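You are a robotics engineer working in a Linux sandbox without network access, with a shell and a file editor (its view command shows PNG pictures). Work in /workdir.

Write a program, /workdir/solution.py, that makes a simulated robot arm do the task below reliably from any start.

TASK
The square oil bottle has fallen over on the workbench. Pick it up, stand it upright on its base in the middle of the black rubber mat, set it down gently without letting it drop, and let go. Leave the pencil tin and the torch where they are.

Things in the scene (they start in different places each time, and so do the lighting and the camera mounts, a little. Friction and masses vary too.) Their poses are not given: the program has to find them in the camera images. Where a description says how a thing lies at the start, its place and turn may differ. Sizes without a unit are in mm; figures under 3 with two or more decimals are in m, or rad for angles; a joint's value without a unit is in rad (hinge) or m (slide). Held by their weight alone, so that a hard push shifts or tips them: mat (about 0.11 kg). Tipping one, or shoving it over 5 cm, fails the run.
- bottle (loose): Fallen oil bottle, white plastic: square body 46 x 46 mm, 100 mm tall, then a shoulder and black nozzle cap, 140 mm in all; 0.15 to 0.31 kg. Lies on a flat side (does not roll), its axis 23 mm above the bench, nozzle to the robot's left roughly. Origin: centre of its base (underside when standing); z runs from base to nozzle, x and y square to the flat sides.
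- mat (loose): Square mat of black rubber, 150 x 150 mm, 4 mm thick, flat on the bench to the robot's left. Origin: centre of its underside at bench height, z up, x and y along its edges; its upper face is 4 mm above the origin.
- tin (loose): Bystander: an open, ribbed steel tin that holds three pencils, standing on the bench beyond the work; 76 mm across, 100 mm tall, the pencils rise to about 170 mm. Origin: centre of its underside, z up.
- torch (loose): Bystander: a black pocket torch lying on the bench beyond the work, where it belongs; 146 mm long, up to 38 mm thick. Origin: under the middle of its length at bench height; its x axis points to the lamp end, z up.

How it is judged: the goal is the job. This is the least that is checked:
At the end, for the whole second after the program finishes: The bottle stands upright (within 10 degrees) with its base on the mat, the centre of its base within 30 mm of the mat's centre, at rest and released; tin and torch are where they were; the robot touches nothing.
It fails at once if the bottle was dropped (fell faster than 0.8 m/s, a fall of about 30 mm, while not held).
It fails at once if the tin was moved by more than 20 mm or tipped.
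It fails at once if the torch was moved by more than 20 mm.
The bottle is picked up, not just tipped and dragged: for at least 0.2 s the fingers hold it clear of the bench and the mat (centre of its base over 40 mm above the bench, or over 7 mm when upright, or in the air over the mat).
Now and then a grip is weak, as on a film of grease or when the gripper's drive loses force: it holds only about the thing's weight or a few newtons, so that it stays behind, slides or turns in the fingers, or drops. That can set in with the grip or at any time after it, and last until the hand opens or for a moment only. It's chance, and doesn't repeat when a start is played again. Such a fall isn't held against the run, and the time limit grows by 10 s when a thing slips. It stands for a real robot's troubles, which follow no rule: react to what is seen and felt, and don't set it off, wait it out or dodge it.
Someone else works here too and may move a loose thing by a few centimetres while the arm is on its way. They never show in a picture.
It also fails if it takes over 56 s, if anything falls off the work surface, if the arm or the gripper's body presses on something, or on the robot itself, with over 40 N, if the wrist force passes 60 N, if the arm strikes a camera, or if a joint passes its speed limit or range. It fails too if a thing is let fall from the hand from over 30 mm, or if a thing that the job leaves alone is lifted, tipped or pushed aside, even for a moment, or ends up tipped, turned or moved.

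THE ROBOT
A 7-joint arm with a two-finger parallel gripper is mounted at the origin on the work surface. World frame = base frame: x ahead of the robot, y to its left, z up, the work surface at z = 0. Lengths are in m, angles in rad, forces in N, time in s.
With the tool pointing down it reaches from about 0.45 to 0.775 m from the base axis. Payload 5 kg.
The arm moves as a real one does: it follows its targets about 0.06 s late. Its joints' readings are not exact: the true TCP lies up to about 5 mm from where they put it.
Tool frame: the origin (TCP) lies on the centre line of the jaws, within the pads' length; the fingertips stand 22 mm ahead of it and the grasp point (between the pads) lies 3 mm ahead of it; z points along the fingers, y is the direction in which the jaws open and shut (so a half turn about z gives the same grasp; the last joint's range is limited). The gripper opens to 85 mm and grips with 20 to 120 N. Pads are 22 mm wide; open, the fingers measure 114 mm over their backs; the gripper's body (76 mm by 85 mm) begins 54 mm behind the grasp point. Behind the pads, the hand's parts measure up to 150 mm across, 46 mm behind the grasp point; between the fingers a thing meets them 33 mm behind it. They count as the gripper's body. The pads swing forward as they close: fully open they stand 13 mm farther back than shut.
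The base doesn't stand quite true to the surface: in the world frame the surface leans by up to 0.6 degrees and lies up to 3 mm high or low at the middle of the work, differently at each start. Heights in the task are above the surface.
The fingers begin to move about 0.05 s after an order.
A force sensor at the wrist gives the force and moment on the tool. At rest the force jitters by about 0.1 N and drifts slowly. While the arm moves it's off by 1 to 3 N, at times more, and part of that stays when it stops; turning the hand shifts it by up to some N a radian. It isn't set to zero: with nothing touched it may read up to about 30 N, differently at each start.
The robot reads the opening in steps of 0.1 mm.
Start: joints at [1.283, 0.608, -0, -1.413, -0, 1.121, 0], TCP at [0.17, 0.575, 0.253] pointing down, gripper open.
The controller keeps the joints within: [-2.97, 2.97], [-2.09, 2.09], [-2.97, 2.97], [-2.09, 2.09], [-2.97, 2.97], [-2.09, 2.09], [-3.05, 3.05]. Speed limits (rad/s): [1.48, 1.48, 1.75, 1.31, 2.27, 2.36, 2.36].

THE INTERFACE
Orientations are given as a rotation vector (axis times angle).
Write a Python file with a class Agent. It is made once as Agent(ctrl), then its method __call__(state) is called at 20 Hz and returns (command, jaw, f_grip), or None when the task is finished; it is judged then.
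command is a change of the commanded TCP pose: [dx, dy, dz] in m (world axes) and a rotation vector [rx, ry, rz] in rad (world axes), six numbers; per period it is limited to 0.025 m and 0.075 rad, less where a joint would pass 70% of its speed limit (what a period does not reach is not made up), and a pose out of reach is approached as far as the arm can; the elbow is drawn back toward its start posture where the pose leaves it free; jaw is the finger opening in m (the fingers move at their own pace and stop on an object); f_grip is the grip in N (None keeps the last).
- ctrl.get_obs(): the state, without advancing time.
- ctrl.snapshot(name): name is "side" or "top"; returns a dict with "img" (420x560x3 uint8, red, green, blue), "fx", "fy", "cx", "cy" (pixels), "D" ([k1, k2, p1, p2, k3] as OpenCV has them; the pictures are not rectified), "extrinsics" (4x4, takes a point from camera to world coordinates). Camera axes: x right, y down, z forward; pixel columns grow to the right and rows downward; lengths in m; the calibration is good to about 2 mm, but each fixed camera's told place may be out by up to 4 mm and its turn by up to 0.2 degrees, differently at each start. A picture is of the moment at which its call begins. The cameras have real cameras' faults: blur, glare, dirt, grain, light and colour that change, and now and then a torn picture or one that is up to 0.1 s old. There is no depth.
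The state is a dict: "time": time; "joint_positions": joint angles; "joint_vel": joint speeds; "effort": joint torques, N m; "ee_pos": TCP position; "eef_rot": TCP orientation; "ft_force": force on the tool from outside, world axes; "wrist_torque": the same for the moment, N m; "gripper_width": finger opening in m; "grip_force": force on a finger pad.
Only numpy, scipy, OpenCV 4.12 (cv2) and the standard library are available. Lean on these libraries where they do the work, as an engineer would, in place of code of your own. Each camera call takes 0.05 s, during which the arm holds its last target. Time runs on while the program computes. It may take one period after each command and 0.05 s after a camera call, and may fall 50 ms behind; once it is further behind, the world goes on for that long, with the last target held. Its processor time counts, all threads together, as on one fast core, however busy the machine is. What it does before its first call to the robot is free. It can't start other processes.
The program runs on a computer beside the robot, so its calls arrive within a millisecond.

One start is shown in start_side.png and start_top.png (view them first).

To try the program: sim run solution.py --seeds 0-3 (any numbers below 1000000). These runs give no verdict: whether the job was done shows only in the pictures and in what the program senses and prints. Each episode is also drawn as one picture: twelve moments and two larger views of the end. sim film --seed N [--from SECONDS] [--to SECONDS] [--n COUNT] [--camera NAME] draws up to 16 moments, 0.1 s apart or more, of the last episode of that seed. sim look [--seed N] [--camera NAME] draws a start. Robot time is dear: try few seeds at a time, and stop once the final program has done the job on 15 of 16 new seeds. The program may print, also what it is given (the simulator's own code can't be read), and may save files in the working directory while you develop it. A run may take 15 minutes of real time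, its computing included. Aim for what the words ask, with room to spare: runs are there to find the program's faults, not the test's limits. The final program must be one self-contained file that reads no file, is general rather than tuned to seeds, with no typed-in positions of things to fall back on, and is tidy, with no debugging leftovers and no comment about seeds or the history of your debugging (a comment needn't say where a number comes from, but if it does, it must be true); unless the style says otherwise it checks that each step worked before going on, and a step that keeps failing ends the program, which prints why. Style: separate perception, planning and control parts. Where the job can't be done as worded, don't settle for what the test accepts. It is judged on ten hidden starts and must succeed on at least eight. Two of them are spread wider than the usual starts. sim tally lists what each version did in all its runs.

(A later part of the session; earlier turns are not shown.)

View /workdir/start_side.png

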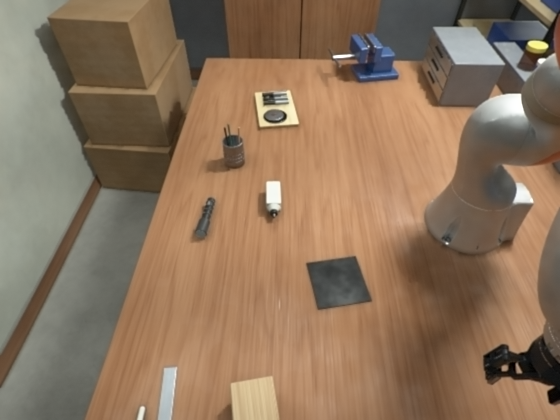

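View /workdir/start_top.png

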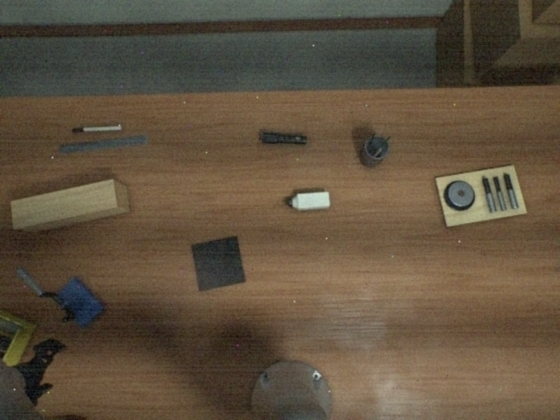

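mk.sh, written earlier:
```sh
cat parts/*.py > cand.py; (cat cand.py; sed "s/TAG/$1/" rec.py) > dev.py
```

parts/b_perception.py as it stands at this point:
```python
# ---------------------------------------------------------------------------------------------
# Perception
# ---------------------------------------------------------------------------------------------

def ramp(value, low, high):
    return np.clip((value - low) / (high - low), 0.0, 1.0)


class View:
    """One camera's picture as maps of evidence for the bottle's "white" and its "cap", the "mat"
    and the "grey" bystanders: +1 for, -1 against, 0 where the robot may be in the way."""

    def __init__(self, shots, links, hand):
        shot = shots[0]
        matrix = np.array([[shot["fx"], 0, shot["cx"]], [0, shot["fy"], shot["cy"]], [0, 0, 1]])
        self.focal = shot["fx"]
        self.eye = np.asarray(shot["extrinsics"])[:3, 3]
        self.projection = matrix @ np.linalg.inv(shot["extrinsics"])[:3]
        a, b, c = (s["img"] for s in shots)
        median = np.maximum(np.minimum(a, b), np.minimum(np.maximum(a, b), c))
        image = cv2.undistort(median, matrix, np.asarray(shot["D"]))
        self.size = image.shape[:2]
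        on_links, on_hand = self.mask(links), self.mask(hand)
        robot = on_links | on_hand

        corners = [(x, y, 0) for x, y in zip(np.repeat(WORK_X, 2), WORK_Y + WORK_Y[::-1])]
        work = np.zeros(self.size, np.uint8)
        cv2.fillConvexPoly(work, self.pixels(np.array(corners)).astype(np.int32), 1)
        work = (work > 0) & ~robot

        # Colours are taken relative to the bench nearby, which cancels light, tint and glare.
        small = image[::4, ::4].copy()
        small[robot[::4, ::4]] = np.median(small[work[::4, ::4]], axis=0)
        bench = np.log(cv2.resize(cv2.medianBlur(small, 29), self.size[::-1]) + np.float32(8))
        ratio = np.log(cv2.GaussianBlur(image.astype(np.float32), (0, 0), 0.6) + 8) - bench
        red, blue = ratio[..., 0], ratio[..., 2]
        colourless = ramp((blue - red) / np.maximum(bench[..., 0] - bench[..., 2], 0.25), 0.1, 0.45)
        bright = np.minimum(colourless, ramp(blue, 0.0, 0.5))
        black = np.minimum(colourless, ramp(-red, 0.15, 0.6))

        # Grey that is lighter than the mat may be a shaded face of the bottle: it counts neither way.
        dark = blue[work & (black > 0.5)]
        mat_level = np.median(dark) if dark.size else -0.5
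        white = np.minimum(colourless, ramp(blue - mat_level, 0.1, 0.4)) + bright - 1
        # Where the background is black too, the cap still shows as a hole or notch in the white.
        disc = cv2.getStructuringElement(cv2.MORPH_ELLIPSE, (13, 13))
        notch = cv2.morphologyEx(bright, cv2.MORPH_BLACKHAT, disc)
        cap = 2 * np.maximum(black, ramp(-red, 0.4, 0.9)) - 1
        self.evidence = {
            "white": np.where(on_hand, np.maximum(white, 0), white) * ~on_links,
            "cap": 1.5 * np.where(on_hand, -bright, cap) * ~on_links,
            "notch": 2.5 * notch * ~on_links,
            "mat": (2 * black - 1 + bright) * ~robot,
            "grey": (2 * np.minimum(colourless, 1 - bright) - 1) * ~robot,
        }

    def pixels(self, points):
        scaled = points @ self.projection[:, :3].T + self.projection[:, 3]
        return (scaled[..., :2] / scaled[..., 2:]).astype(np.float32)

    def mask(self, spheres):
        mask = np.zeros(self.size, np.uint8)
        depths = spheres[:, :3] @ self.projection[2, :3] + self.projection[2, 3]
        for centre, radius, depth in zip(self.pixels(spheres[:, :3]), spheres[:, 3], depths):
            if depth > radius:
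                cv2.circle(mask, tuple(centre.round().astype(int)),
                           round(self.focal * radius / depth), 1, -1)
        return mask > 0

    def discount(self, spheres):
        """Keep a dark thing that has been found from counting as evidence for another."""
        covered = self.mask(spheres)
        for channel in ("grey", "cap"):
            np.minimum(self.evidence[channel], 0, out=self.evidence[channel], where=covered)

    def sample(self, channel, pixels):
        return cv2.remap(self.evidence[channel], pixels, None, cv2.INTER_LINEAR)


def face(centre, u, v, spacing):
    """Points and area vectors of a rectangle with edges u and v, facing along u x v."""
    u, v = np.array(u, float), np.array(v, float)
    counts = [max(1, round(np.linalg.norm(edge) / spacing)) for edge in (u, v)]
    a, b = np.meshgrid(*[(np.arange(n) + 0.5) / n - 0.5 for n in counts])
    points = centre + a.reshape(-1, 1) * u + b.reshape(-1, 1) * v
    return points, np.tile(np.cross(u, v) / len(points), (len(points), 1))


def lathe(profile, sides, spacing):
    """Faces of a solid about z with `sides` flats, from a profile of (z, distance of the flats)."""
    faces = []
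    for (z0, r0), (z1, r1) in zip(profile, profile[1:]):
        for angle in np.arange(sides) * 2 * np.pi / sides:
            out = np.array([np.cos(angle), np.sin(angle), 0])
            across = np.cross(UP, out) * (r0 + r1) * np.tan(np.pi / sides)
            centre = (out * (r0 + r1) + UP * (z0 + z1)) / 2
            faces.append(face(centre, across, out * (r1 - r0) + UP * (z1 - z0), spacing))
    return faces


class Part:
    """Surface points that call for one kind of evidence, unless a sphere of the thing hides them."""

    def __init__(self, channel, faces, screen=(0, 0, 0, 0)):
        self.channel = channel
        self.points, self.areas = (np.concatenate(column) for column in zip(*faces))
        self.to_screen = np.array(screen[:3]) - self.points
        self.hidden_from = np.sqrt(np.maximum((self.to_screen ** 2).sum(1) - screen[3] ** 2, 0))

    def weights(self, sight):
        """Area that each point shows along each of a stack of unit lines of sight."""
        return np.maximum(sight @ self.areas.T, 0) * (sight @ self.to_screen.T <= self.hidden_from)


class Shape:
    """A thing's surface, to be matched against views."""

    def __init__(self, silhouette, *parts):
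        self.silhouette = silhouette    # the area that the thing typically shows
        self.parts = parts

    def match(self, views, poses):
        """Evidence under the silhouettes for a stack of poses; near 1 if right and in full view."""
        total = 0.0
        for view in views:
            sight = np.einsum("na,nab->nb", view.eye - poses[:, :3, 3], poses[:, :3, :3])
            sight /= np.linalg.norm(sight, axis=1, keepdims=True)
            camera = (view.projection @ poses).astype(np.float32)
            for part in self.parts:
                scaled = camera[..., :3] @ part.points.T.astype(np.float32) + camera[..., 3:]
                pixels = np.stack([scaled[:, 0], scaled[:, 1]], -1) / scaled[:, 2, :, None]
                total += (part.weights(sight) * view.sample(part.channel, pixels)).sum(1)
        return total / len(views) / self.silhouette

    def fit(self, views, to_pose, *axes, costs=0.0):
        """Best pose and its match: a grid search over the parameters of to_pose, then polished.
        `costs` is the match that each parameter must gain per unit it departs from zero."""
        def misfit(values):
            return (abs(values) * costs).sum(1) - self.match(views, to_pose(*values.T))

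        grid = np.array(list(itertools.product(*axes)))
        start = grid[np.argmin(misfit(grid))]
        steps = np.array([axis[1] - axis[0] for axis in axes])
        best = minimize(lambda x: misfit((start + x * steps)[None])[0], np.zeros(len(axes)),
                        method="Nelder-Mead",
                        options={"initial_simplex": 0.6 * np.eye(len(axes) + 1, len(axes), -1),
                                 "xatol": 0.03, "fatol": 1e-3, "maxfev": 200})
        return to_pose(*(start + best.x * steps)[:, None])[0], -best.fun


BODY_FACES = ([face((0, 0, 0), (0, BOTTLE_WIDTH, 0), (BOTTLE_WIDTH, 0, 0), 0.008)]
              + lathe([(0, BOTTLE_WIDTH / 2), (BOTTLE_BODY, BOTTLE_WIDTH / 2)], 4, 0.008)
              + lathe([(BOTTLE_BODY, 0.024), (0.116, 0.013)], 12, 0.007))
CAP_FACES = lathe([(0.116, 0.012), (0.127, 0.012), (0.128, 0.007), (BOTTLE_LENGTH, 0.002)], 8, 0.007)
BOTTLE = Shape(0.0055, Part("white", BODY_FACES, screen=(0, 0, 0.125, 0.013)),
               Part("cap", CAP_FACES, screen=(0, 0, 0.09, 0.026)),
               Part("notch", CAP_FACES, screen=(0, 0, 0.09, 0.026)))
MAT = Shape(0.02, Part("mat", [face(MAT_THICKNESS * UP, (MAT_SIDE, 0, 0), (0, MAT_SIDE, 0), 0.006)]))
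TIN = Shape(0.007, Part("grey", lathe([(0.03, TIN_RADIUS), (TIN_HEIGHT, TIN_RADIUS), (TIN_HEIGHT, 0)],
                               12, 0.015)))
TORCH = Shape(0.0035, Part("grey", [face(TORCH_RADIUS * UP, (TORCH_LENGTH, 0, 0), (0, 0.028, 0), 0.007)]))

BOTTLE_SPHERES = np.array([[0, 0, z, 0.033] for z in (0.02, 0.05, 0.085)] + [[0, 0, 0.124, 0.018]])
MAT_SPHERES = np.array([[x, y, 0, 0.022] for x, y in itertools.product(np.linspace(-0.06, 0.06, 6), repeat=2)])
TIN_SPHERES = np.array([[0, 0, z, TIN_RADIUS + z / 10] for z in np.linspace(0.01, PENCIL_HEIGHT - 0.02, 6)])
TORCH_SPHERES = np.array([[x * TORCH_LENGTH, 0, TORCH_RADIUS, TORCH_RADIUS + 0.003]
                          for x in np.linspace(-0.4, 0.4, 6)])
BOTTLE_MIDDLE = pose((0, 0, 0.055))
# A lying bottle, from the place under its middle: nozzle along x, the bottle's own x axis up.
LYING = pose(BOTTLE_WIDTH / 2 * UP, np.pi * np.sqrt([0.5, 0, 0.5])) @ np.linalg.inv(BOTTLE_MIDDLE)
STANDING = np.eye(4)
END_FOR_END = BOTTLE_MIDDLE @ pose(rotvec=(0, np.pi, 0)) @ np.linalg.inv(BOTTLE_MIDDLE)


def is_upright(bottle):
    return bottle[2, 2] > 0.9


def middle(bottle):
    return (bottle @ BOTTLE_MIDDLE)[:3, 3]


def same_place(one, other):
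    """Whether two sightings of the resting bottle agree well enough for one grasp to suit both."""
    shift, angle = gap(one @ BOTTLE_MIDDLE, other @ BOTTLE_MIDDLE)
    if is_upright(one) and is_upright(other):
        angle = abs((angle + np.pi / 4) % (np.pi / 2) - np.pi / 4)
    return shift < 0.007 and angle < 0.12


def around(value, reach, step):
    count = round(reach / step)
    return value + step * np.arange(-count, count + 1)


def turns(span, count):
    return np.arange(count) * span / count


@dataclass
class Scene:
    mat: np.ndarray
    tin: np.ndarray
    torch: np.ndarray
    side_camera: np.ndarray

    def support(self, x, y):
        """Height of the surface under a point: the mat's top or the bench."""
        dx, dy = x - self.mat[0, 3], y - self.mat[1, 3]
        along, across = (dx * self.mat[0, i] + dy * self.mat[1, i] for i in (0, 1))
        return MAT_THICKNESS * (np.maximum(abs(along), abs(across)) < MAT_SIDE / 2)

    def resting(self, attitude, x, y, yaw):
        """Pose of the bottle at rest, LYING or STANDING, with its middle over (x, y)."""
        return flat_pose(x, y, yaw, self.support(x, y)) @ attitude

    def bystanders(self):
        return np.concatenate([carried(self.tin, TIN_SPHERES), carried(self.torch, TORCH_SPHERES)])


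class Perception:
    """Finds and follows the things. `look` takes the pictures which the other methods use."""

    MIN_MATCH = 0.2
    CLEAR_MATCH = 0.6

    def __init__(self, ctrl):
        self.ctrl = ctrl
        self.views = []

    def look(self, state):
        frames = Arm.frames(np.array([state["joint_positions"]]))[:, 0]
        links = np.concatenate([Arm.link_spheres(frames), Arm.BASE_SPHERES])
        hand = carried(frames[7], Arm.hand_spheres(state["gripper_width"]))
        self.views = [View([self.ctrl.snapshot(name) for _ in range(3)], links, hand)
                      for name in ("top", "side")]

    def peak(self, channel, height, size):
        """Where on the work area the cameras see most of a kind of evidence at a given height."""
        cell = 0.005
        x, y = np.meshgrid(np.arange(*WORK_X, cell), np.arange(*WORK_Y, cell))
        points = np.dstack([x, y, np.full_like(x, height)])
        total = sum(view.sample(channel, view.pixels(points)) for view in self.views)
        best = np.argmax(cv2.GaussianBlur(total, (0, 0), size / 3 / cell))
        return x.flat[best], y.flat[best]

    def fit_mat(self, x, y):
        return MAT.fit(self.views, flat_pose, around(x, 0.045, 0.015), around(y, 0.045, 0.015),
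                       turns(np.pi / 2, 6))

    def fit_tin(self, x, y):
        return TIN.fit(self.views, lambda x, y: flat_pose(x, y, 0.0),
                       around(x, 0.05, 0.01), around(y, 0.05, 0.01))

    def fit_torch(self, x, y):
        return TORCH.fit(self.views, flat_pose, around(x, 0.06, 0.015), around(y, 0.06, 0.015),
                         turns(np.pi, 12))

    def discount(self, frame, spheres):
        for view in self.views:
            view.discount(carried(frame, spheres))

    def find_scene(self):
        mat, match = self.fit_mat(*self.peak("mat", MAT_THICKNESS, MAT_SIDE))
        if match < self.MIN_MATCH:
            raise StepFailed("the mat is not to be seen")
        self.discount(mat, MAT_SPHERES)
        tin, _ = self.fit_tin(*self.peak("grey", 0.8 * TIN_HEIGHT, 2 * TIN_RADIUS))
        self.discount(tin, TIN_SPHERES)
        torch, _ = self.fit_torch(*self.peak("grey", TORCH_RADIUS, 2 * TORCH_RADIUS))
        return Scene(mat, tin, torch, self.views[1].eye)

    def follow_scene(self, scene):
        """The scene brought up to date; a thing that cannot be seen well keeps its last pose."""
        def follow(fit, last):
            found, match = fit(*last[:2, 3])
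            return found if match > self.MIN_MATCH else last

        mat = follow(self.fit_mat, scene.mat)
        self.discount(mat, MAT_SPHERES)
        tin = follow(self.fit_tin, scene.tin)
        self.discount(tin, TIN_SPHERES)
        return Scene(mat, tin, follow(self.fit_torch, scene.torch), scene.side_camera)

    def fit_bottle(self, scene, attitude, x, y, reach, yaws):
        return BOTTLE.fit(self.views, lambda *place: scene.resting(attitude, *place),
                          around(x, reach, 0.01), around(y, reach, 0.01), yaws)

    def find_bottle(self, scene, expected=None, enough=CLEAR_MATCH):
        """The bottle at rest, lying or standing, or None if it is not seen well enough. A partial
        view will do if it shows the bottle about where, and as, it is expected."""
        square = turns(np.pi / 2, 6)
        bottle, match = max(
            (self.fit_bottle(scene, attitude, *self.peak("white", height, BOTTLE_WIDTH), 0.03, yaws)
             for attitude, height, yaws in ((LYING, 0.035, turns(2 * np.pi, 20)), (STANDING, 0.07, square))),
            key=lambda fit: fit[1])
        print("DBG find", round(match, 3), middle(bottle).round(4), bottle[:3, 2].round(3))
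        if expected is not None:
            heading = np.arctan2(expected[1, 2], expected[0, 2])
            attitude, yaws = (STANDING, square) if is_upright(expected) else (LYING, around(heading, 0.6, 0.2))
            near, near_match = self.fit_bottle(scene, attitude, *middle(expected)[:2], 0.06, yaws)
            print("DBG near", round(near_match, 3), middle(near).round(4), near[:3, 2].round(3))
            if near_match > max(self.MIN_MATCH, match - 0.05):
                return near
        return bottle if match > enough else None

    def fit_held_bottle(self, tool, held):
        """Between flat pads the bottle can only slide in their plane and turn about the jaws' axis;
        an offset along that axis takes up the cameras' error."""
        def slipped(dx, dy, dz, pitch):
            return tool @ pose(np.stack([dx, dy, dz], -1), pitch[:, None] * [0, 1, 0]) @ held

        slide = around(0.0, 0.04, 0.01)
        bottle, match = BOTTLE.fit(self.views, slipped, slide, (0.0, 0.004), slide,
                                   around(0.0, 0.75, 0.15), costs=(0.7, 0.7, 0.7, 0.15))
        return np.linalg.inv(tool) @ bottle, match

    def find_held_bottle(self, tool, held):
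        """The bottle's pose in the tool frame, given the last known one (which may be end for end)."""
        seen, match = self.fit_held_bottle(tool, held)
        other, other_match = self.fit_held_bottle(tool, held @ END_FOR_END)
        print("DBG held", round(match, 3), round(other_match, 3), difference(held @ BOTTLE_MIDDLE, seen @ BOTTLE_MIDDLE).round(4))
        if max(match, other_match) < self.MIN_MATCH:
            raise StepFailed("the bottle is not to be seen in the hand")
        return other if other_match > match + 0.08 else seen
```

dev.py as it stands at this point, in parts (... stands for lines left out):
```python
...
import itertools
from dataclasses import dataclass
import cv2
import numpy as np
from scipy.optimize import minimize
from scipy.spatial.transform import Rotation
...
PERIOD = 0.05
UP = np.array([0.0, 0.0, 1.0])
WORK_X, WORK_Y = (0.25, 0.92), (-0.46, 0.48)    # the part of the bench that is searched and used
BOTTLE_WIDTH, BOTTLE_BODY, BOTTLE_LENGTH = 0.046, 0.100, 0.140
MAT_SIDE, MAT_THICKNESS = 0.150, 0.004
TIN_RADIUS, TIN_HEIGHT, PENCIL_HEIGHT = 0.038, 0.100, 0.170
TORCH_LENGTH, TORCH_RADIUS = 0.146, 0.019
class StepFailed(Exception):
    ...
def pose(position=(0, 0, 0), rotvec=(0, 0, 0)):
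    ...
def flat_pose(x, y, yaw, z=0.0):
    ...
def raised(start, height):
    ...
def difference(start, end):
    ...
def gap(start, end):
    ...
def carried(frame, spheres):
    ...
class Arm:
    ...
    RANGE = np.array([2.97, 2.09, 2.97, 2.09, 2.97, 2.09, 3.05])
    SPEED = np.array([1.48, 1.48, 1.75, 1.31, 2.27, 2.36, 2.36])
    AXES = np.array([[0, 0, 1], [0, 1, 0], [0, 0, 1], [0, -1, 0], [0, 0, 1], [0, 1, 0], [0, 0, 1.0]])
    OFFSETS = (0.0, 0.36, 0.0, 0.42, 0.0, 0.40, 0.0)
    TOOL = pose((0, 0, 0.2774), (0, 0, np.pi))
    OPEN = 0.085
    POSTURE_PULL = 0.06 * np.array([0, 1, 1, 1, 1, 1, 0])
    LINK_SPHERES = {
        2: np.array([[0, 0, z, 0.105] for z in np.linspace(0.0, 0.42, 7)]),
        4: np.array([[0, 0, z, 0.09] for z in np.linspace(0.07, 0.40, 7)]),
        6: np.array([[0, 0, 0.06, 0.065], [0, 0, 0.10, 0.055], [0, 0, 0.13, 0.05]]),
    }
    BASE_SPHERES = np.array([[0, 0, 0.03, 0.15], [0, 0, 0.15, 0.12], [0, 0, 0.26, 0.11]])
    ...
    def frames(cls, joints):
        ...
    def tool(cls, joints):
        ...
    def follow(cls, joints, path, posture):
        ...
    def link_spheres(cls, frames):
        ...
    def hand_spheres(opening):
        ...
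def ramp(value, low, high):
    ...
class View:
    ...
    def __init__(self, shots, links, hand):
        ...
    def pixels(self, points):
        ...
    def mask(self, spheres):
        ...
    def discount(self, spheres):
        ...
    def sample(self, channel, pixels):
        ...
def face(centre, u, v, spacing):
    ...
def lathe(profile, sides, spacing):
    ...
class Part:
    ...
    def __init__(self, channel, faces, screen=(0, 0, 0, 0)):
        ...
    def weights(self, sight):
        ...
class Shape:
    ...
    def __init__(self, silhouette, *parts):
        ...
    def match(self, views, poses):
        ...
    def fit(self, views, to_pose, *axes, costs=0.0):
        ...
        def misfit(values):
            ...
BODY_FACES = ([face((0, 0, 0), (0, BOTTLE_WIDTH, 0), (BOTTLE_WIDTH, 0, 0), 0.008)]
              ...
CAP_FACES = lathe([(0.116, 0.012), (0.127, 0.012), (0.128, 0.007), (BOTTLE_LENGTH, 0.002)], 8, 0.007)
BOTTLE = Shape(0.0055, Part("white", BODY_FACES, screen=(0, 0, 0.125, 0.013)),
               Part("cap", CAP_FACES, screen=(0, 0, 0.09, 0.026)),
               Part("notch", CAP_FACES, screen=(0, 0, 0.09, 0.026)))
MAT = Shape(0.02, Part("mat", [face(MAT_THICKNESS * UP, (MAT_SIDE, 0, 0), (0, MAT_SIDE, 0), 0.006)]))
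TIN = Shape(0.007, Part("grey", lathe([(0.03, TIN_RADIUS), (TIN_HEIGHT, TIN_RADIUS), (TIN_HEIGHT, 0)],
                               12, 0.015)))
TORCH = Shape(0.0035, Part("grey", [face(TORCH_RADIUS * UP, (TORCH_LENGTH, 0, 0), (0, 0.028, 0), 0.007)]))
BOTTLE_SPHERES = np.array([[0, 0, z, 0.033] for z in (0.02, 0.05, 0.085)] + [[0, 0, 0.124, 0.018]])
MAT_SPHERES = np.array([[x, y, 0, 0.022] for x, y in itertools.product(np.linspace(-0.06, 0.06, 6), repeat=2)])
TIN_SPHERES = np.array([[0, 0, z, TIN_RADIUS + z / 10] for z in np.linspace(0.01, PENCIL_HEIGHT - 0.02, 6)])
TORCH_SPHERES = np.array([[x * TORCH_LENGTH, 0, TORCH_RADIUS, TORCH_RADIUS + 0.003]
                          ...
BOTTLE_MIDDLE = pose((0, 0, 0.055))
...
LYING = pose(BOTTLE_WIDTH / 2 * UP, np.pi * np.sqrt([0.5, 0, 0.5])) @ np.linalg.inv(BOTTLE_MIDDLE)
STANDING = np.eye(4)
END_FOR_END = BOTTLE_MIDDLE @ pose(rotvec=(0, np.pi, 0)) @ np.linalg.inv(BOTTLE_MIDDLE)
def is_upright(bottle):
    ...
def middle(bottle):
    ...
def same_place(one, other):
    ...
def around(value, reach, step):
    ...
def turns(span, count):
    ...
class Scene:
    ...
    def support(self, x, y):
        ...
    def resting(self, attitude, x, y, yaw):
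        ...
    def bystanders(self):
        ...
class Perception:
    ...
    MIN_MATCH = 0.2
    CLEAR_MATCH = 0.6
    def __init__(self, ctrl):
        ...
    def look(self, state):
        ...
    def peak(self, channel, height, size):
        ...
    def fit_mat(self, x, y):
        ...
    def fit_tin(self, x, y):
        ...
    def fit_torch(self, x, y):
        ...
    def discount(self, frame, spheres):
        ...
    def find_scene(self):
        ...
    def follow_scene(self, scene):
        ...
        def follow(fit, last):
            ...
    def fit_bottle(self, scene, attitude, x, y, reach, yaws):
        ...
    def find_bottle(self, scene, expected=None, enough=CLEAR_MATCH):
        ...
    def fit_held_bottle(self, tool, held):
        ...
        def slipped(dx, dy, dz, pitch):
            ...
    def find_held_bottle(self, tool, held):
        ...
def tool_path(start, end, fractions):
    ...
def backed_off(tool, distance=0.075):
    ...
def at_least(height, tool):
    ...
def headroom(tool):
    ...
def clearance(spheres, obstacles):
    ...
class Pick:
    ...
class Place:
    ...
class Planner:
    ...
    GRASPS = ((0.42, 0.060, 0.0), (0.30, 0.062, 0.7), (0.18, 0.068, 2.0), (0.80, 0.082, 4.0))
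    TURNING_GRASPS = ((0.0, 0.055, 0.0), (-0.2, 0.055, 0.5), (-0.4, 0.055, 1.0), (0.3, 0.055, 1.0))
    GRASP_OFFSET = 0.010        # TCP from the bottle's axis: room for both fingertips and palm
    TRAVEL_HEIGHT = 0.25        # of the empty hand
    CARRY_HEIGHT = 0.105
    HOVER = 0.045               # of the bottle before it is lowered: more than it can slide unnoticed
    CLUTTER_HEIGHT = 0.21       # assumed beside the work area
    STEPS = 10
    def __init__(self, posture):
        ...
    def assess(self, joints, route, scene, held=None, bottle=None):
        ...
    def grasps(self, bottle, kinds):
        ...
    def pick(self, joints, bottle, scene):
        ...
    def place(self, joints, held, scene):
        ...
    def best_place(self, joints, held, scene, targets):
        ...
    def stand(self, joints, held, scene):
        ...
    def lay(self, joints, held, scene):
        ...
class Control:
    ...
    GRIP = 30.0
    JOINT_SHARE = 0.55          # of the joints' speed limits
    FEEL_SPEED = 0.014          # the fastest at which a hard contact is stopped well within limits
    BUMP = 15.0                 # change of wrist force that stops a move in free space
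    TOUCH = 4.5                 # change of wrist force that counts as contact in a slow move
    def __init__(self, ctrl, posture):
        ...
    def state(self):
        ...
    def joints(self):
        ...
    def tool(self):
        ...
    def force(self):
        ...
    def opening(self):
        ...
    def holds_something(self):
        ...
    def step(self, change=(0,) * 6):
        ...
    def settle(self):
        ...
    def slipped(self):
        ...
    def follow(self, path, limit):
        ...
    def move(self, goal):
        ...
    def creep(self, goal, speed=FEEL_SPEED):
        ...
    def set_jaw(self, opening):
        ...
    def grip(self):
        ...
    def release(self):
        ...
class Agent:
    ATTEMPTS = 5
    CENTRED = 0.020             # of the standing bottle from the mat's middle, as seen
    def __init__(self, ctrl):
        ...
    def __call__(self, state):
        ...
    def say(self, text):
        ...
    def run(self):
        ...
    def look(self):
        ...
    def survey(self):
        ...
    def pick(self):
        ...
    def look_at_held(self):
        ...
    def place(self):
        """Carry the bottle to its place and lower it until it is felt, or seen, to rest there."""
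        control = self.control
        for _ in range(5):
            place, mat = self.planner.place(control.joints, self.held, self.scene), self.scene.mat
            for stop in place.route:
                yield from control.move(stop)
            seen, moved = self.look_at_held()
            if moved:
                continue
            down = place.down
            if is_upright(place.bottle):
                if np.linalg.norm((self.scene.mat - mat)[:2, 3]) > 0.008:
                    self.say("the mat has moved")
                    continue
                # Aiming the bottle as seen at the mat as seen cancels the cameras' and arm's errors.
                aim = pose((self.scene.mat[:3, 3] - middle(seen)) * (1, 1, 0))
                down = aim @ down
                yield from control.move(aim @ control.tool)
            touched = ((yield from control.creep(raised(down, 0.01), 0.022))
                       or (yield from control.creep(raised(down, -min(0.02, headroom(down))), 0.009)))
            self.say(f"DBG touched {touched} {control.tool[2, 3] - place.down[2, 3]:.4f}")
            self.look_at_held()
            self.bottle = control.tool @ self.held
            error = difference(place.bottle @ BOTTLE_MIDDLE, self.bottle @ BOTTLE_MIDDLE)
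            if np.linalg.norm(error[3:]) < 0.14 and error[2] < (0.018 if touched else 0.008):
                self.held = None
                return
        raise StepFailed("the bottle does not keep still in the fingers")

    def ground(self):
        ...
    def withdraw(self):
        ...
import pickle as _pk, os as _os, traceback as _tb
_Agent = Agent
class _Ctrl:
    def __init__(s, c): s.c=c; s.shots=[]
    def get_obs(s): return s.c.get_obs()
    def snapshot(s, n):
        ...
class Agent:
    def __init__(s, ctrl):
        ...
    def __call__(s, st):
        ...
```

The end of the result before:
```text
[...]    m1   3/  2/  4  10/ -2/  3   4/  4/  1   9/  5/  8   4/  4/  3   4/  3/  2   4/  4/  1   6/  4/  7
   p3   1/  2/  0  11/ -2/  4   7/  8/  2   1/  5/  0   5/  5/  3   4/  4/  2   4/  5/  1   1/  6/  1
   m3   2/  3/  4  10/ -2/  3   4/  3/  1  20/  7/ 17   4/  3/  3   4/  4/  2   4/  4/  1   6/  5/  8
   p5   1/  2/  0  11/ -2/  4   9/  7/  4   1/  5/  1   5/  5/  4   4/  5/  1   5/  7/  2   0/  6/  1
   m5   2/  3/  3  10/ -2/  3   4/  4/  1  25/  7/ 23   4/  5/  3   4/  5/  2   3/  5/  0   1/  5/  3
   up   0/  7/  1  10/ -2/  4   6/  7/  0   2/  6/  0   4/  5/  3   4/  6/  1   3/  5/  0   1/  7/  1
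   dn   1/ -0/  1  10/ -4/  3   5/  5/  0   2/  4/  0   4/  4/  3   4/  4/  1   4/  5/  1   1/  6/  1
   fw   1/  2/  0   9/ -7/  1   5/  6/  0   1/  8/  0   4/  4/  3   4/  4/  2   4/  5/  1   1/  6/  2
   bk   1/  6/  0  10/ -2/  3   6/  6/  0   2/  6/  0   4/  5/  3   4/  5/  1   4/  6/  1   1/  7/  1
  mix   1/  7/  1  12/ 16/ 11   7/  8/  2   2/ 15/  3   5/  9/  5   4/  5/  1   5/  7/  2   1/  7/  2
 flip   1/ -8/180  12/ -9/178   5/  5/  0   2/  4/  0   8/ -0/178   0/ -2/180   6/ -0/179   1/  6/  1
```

```bash
cd /workdir; sed -i 's/other_match > match + 0.08/other_match > match + 0.03/' parts/b_perception.py; sh mk.sh e; cat > inj.py <<'E'

_first={'place':True,'pick':True}
_place=Planner.place; _pick=Planner.pick
def place(self,j,held,sc):
    if not _first['place'] or MODE=='turn': return _place(self,j,held,sc)
    _first['place']=False
    rng=np.random.default_rng(int(abs(j[0])*1e4))
    for _ in range(10):
        x,y=sc.mat[:2,3]+rng.uniform(-.02,.02,2)
        if MODE=='lie': t=sc.resting(LYING,x,y,np.array([rng.uniform(0,6.28)]))
        else: t=sc.resting(STANDING,x-.0,y-.16,np.array([rng.uniform(0,6.28)]))
        p=self.best_place(j,held,sc,t)[1]
        if p is None: continue
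        print('INJ target',middle(p.bottle).round(3),p.bottle[:3,2].round(2),p.bottle[:3,0].round(2)); return p
    return _place(self,j,held,sc)
def pick(self,j,b,sc):
    if MODE=='turn' and _first['pick']: self.GRASPS=((2.5,.06,0),); self.TURNING_GRASPS=((-.4,.055,0),)
    else: self.GRASPS=Planner.GRASPS
    return _pick(self,j,b,sc)
Planner.place=place; Planner.pick=pick
_w=_Agent.withdraw
def withdraw(self):
    if not _first['place'] and _first.get('forget',True) and MODE!='turn': self.bottle=None; _first['forget']=False
    _first['pick']=False
    yield from _w(self)
_Agent.withdraw=withdraw
E
for m in lie off turn; do (sed 's/if is_upright(place.bottle):/if is_upright(place.bottle) and gap(place.bottle,mat)[0]<.01:/' dev.py | sed "s/'e',/'$m',/"; echo "MODE='$m'"; cat inj.py) > dev_$m.py; done
sim run dev_lie.py --seeds 8-10; sim run dev_off.py --seeds 11-12; sim run dev_turn.py --seeds 13
```

```text
seed 8: ran (48.71 s, 2.41 s of it while the program computed)
  peaks (forces smoothed over 0.04 s; joint_speed as a share of its limit): {'wrist_N': 25.81, 'joint_speed': 0.49}; upsets: ['bottle was moved 16 mm at 3.4 s']
  printed:
    DBG find 0.803 [ 0.4419 -0.0357  0.023 ] [-0.275  0.961  0.   ]
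      0.3 s  the bottle lies at (0.442, -0.036)
    DBG find 0.454 [ 0.4435 -0.0289  0.023 ] [-0.201  0.98   0.   ]
    DBG near 0.454 [ 0.4435 -0.0286  0.023 ] [-0.202  0.979  0.   ]
      4.9 s  the bottle lies at (0.444, -0.029)
    DBG find 0.594 [ 0.4508 -0.0252  0.023 ] [-0.305  0.952  0.   ]
    DBG near 0.595 [ 0.4507 -0.0251  0.023 ] [-0.305  0.952  0.   ]
      6.2 s  the bottle lies at (0.451, -0.025)
    DBG find 0.575 [ 0.4503 -0.0248  0.023 ] [-0.295  0.955  0.   ]
    DBG near 0.576 [ 0.4506 -0.0249  0.023 ] [-0.299  0.954  0.   ]
      7.4 s  the bottle lies at (0.451, -0.025)
    INJ target [0.606 0.107 0.027] [-0.91 -0.42  0.  ] [ 0. -0.  1.]
    DBG held 0.264 0.207 [-0.0063  0.006  -0.0061 -0.      0.0031  0.    ]
     20.7 s  DBG touched True -0.0011
    DBG held 0.216 0.228 [-0.0032  0.0048 -0.0091 -0.     -0.034  -0.    ]
    DBG find 0.282 [0.5966 0.0794 0.027 ] [-0.78  -0.625  0.   ]
    DBG find 0.719 [0.6013 0.0966 0.027 ] [-0.913 -0.409  0.   ]
     27.1 s  the bottle lies at (0.601, 0.097)
    DBG find 0.317 [0.6037 0.088  0.027 ] [0.826 0.564 0.   ]
    DBG near 0.333 [0.5984 0.0866 0.027 ] [-0.825 -0.565  0.   ]
     31.8 s  the bottle lies at (0.598, 0.087)
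    DBG find 0.423 [0.6037 0.0889 0.027 ] [0.819 0.573 0.   ]
    DBG near 0.426 [0.6001 0.0878 0.027 ] [-0.823 -0.568  0.   ]
     33.0 s  the bottle lies at (0.600, 0.088)
    DBG held 0.272 0.183 [ 0.0022 -0.0007  0.0013  0.     -0.0022  0.    ]
     45.1 s  DBG touched True 0.0123
    DBG held 0.278 0.199 [ 0.0008 -0.0008  0.001   0.     -0.0001 -0.    ]
    DBG find 0.315 [0.6139 0.1208 0.059 ] [0. 0. 1.]
    DBG near 0.318 [0.6134 0.1207 0.059 ] [0. 0. 1.]
     47.3 s  the bottle stands at (0.613, 0.121)
     47.3 s  done: the bottle stands 3 mm from the mat's middle
    saved data/run_lie_0.1905.pkl
seed 9: ran (46.8 s, 1.7 s of it while the program computed)
  peaks (forces smoothed over 0.04 s; joint_speed as a share of its limit): {'wrist_N': 12.8, 'joint_speed': 0.51}; upsets: ['bottle was moved 22 mm at 2.9 s']
  printed:
    DBG find 0.982 [ 0.5914 -0.0336  0.023 ] [-0.802  0.597  0.   ]
      0.3 s  the bottle lies at (0.591, -0.034)
    DBG find 0.531 [ 0.5694 -0.0432  0.023 ] [-0.791  0.611  0.   ]
    DBG near 0.531 [ 0.5695 -0.0431  0.023 ] [-0.789  0.614  0.   ]
      4.1 s  the bottle lies at (0.569, -0.043)
    DBG find 0.475 [ 0.5696 -0.0421  0.023 ] [-0.796  0.606  0.   ]
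    DBG near 0.475 [ 0.5694 -0.0417  0.023 ] [-0.795  0.606  0.   ]
      5.3 s  the bottle lies at (0.569, -0.042)
    INJ target [0.599 0.375 0.027] [-0.89  0.45  0.  ] [-0. -0.  1.]
    DBG held 0.497 0.411 [-0.0032  0.0045 -0.006  -0.     -0.0026 -0.    ]
     19.2 s  DBG touched True -0.0023
    DBG held 0.487 0.438 [-0.0035  0.004   0.0004 -0.     -0.0015 -0.    ]
    DBG find 0.561 [0.6042 0.3772 0.027 ] [-0.907  0.422  0.   ]
    DBG find 0.803 [0.6045 0.3769 0.027 ] [-0.897  0.442  0.   ]
     25.4 s  the bottle lies at (0.604, 0.377)
    DBG find 0.508 [0.6039 0.3773 0.027 ] [-0.9    0.435  0.   ]
    DBG near 0.508 [0.604  0.3772 0.027 ] [-0.901  0.433  0.   ]
     30.0 s  the bottle lies at (0.604, 0.377)
    DBG held 0.378 0.338 [-0.0034 -0.0023  0.0045  0.     -0.0004 -0.    ]
     43.2 s  DBG touched True -0.0046
    DBG held 0.35 0.321 [-0.0038 -0.0034  0.0037  0.      0.024  -0.    ]
    DBG find 0.356 [0.5878 0.358  0.059 ] [0. 0. 1.]
    DBG near 0.355 [0.587  0.3562 0.059 ] [0. 0. 1.]
     45.4 s  the bottle stands at (0.587, 0.356)
     45.4 s  done: the bottle stands 2 mm from the mat's middle
    saved data/run_lie_5.8262.pkl
seed 10: ran (54.13 s, 1.68 s of it while the program computed)
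  peaks (forces smoothed over 0.04 s; joint_speed as a share of its limit): {'wrist_N': 10.73, 'joint_speed': 0.42}
  printed:
    DBG find 0.917 [ 0.4881 -0.0844  0.023 ] [0.327 0.945 0.   ]
      0.3 s  the bottle lies at (0.488, -0.084)
    DBG find 0.712 [ 0.4865 -0.0846  0.023 ] [0.372 0.928 0.   ]
    DBG near 0.712 [ 0.4869 -0.0842  0.023 ] [0.355 0.935 0.   ]
      4.1 s  the bottle lies at (0.487, -0.084)
    INJ target [0.641 0.152 0.027] [0.87 0.49 0.  ] [-0.  0.  1.]
    DBG held 0.315 0.259 [-0.001  -0.0001  0.0022  0.      0.0002  0.    ]
     17.6 s  DBG touched True -0.0010
    DBG held 0.289 0.217 [-0.0007  0.0001  0.0019  0.      0.0004 -0.    ]
    DBG find 0.458 [0.6409 0.1548 0.027 ] [0.874 0.487 0.   ]
    DBG find 1.043 [0.6417 0.1525 0.027 ] [0.887 0.462 0.   ]
     24.1 s  the bottle lies at (0.642, 0.152)
    DBG find 0.433 [0.6406 0.1546 0.027 ] [0.873 0.488 0.   ]
    DBG near 0.433 [0.6408 0.1549 0.027 ] [0.872 0.489 0.   ]
     28.8 s  the bottle lies at (0.641, 0.155)
     33.3 s  starting over: the fingers grip with only 11 N
    DBG find 0.486 [0.6411 0.1545 0.027 ] [0.884 0.468 0.   ]
    DBG near 0.485 [0.6412 0.1546 0.027 ] [0.884 0.468 0.   ]
     35.1 s  the bottle lies at (0.641, 0.155)
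    DBG find 0.47 [0.6409 0.1543 0.027 ] [0.886 0.463 0.   ]
    DBG near 0.471 [0.6411 0.1542 0.027 ] [0.886 0.463 0.   ]
     36.1 s  the bottle lies at (0.641, 0.154)
    DBG held 0.406 0.339 [-0.0025  0.0015 -0.      0.     -0.0502 -0.    ]
     50.6 s  DBG touched True 0.0010
    DBG held 0.339 0.289 [-0.0021  0.0026 -0.0059 -0.     -0.1137  0.    ]
     51.0 s  the bottle has moved in the fingers by 6 mm and 7 degrees
    DBG find 0.428 [0.6606 0.1652 0.059 ] [0. 0. 1.]
    DBG near 0.427 [0.6607 0.1647 0.059 ] [0. 0. 1.]
     52.8 s  the bottle stands at (0.661, 0.165)
     52.8 s  done: the bottle stands 2 mm from the mat's middle
    saved data/run_lie_3.6743.pkl
seed 8 drawn, picture: /workdir/pics/film_20_8.png
seed 9 drawn, picture: /workdir/pics/film_20_9.png
seed 10 drawn, picture: /workdir/pics/film_20_10.png
3 run
seed 11: ran (49.4 s, 1.55 s of it while the program computed)
  peaks (forces smoothed over 0.04 s; joint_speed as a share of its limit): {'wrist_N': 12.79, 'joint_speed': 0.44}
  printed:
    DBG find 0.712 [ 0.611  -0.2047  0.023 ] [0.444 0.896 0.   ]
      0.3 s  the bottle lies at (0.611, -0.205)
    DBG find 0.47 [ 0.6065 -0.2024  0.023 ] [0.454 0.891 0.   ]
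    DBG near 0.47 [ 0.6066 -0.2024  0.023 ] [0.453 0.892 0.   ]
      5.8 s  the bottle lies at (0.607, -0.202)
    INJ target [0.512 0.049 0.055] [0. 0. 1.] [ 0.91 -0.41  0.  ]
    DBG held 0.171 0.178 [ 0.0078 -0.0007 -0.0012  0.      0.0195  0.    ]
     14.9 s  starting over: the bottle is not to be seen in the hand
    DBG find 0.295 [0.5069 0.0459 0.055 ] [0. 0. 1.]
    DBG find 0.237 [0.5052 0.0483 0.055 ] [0. 0. 1.]
     26.9 s  the bottle stands at (0.505, 0.048)
    DBG find 0.413 [0.5066 0.0479 0.055 ] [0. 0. 1.]
    DBG near 0.413 [0.5067 0.0479 0.055 ] [0. 0. 1.]
     33.5 s  the bottle stands at (0.507, 0.048)
    DBG find 0.449 [0.5069 0.0473 0.055 ] [0. 0. 1.]
    DBG near 0.449 [0.5069 0.0476 0.055 ] [0. 0. 1.]
     35.0 s  the bottle stands at (0.507, 0.048)
    DBG held 0.502 0.486 [ 0.     -0.0004  0.0009  0.     -0.0003  0.    ]
     45.9 s  DBG touched True -0.0004
    DBG held 0.437 0.416 [-0.0008 -0.0002 -0.0013 -0.      0.0143 -0.    ]
    DBG find 0.443 [0.5014 0.2134 0.059 ] [0. 0. 1.]
    DBG near 0.443 [0.5014 0.2134 0.059 ] [0. 0. 1.]
     48.0 s  the bottle stands at (0.501, 0.213)
     48.0 s  done: the bottle stands 3 mm from the mat's middle
    saved data/run_off_8.6948.pkl
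seed 12: ran (26.14 s, 0.89 s of it while the program computed)
  peaks (forces smoothed over 0.04 s; joint_speed as a share of its limit): {'wrist_N': 10.28, 'joint_speed': 0.53}
  printed:
    DBG find 0.928 [0.5439 0.0444 0.023 ] [-0.244  0.97   0.   ]
      0.3 s  the bottle lies at (0.544, 0.044)
    DBG find 0.754 [0.5439 0.0421 0.023 ] [-0.291  0.957  0.   ]
    DBG near 0.754 [0.5442 0.0421 0.023 ] [-0.291  0.957  0.   ]
      3.7 s  the bottle lies at (0.544, 0.042)
    DBG held 0.513 0.396 [ 0.002   0.0005  0.0003 -0.     -0.0357  0.    ]
     16.5 s  DBG touched True -0.0034
    DBG held 0.421 0.328 [ 0.0023  0.0012  0.0001 -0.     -0.0537  0.    ]
    DBG find 0.468 [0.5651 0.2632 0.059 ] [0. 0. 1.]
    DBG find 0.366 [0.5653 0.2625 0.059 ] [0. 0. 1.]
     24.8 s  the bottle stands at (0.565, 0.262)
     24.8 s  done: the bottle stands 2 mm from the mat's middle
    saved data/run_off_4.3983.pkl
seed 11 drawn, picture: /workdir/pics/film_22_11.png
seed 12 drawn, picture: /workdir/pics/film_22_12.png
2 run
seed 13: ran (38.33 s, 1.52 s of it while the program computed)
  peaks (forces smoothed over 0.04 s; joint_speed as a share of its limit): {'wrist_N': 21.61, 'joint_speed': 0.54}; upsets: ['bottle was moved 32 mm at 2.8 s']
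  printed:
    DBG find 0.928 [ 0.488  -0.0077  0.023 ] [-0.31   0.951  0.   ]
      0.3 s  the bottle lies at (0.488, -0.008)
    DBG find 0.683 [ 0.4661 -0.0345  0.023 ] [-0.258  0.966  0.   ]
    DBG near 0.684 [ 0.4663 -0.0346  0.023 ] [-0.261  0.965  0.   ]
      4.5 s  the bottle lies at (0.466, -0.035)
    DBG find 0.806 [ 0.4677 -0.0345  0.023 ] [-0.264  0.965  0.   ]
    DBG near 0.806 [ 0.4677 -0.0347  0.023 ] [-0.267  0.964  0.   ]
      5.8 s  the bottle lies at (0.468, -0.035)
    DBG held 0.714 0.64 [ 0.0017 -0.0003 -0.0003  0.     -0.0013 -0.    ]
     17.9 s  DBG touched True -0.0004
    DBG held 0.685 0.618 [ 0.0014  0.0006 -0.      0.     -0.0008 -0.    ]
    DBG find 0.888 [ 0.4955 -0.1939  0.023 ] [0.583 0.813 0.   ]
    DBG near 0.889 [ 0.4954 -0.1943  0.023 ] [0.582 0.813 0.   ]
     20.0 s  the bottle lies at (0.495, -0.194)
    DBG find 0.519 [ 0.4923 -0.1953  0.023 ] [0.571 0.821 0.   ]
    DBG near 0.519 [ 0.4925 -0.1953  0.023 ] [0.572 0.82  0.   ]
     22.7 s  the bottle lies at (0.492, -0.195)
    DBG held 0.473 0.384 [ 0.0042 -0.0015 -0.0002 -0.      0.0086  0.    ]
     34.8 s  DBG touched True -0.0003
    DBG held 0.442 0.368 [ 0.0058 -0.0009 -0.0013  0.      0.0019  0.    ]
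    DBG find 0.366 [0.5071 0.3099 0.059 ] [0. 0. 1.]
    DBG near 0.369 [0.5088 0.3109 0.059 ] [0. 0. 1.]
     37.0 s  the bottle stands at (0.509, 0.311)
     37.0 s  done: the bottle stands 2 mm from the mat's middle
    saved data/run_turn_2.6725.pkl
seed 13 drawn, picture: /workdir/pics/film_23_13.png
1 run
```

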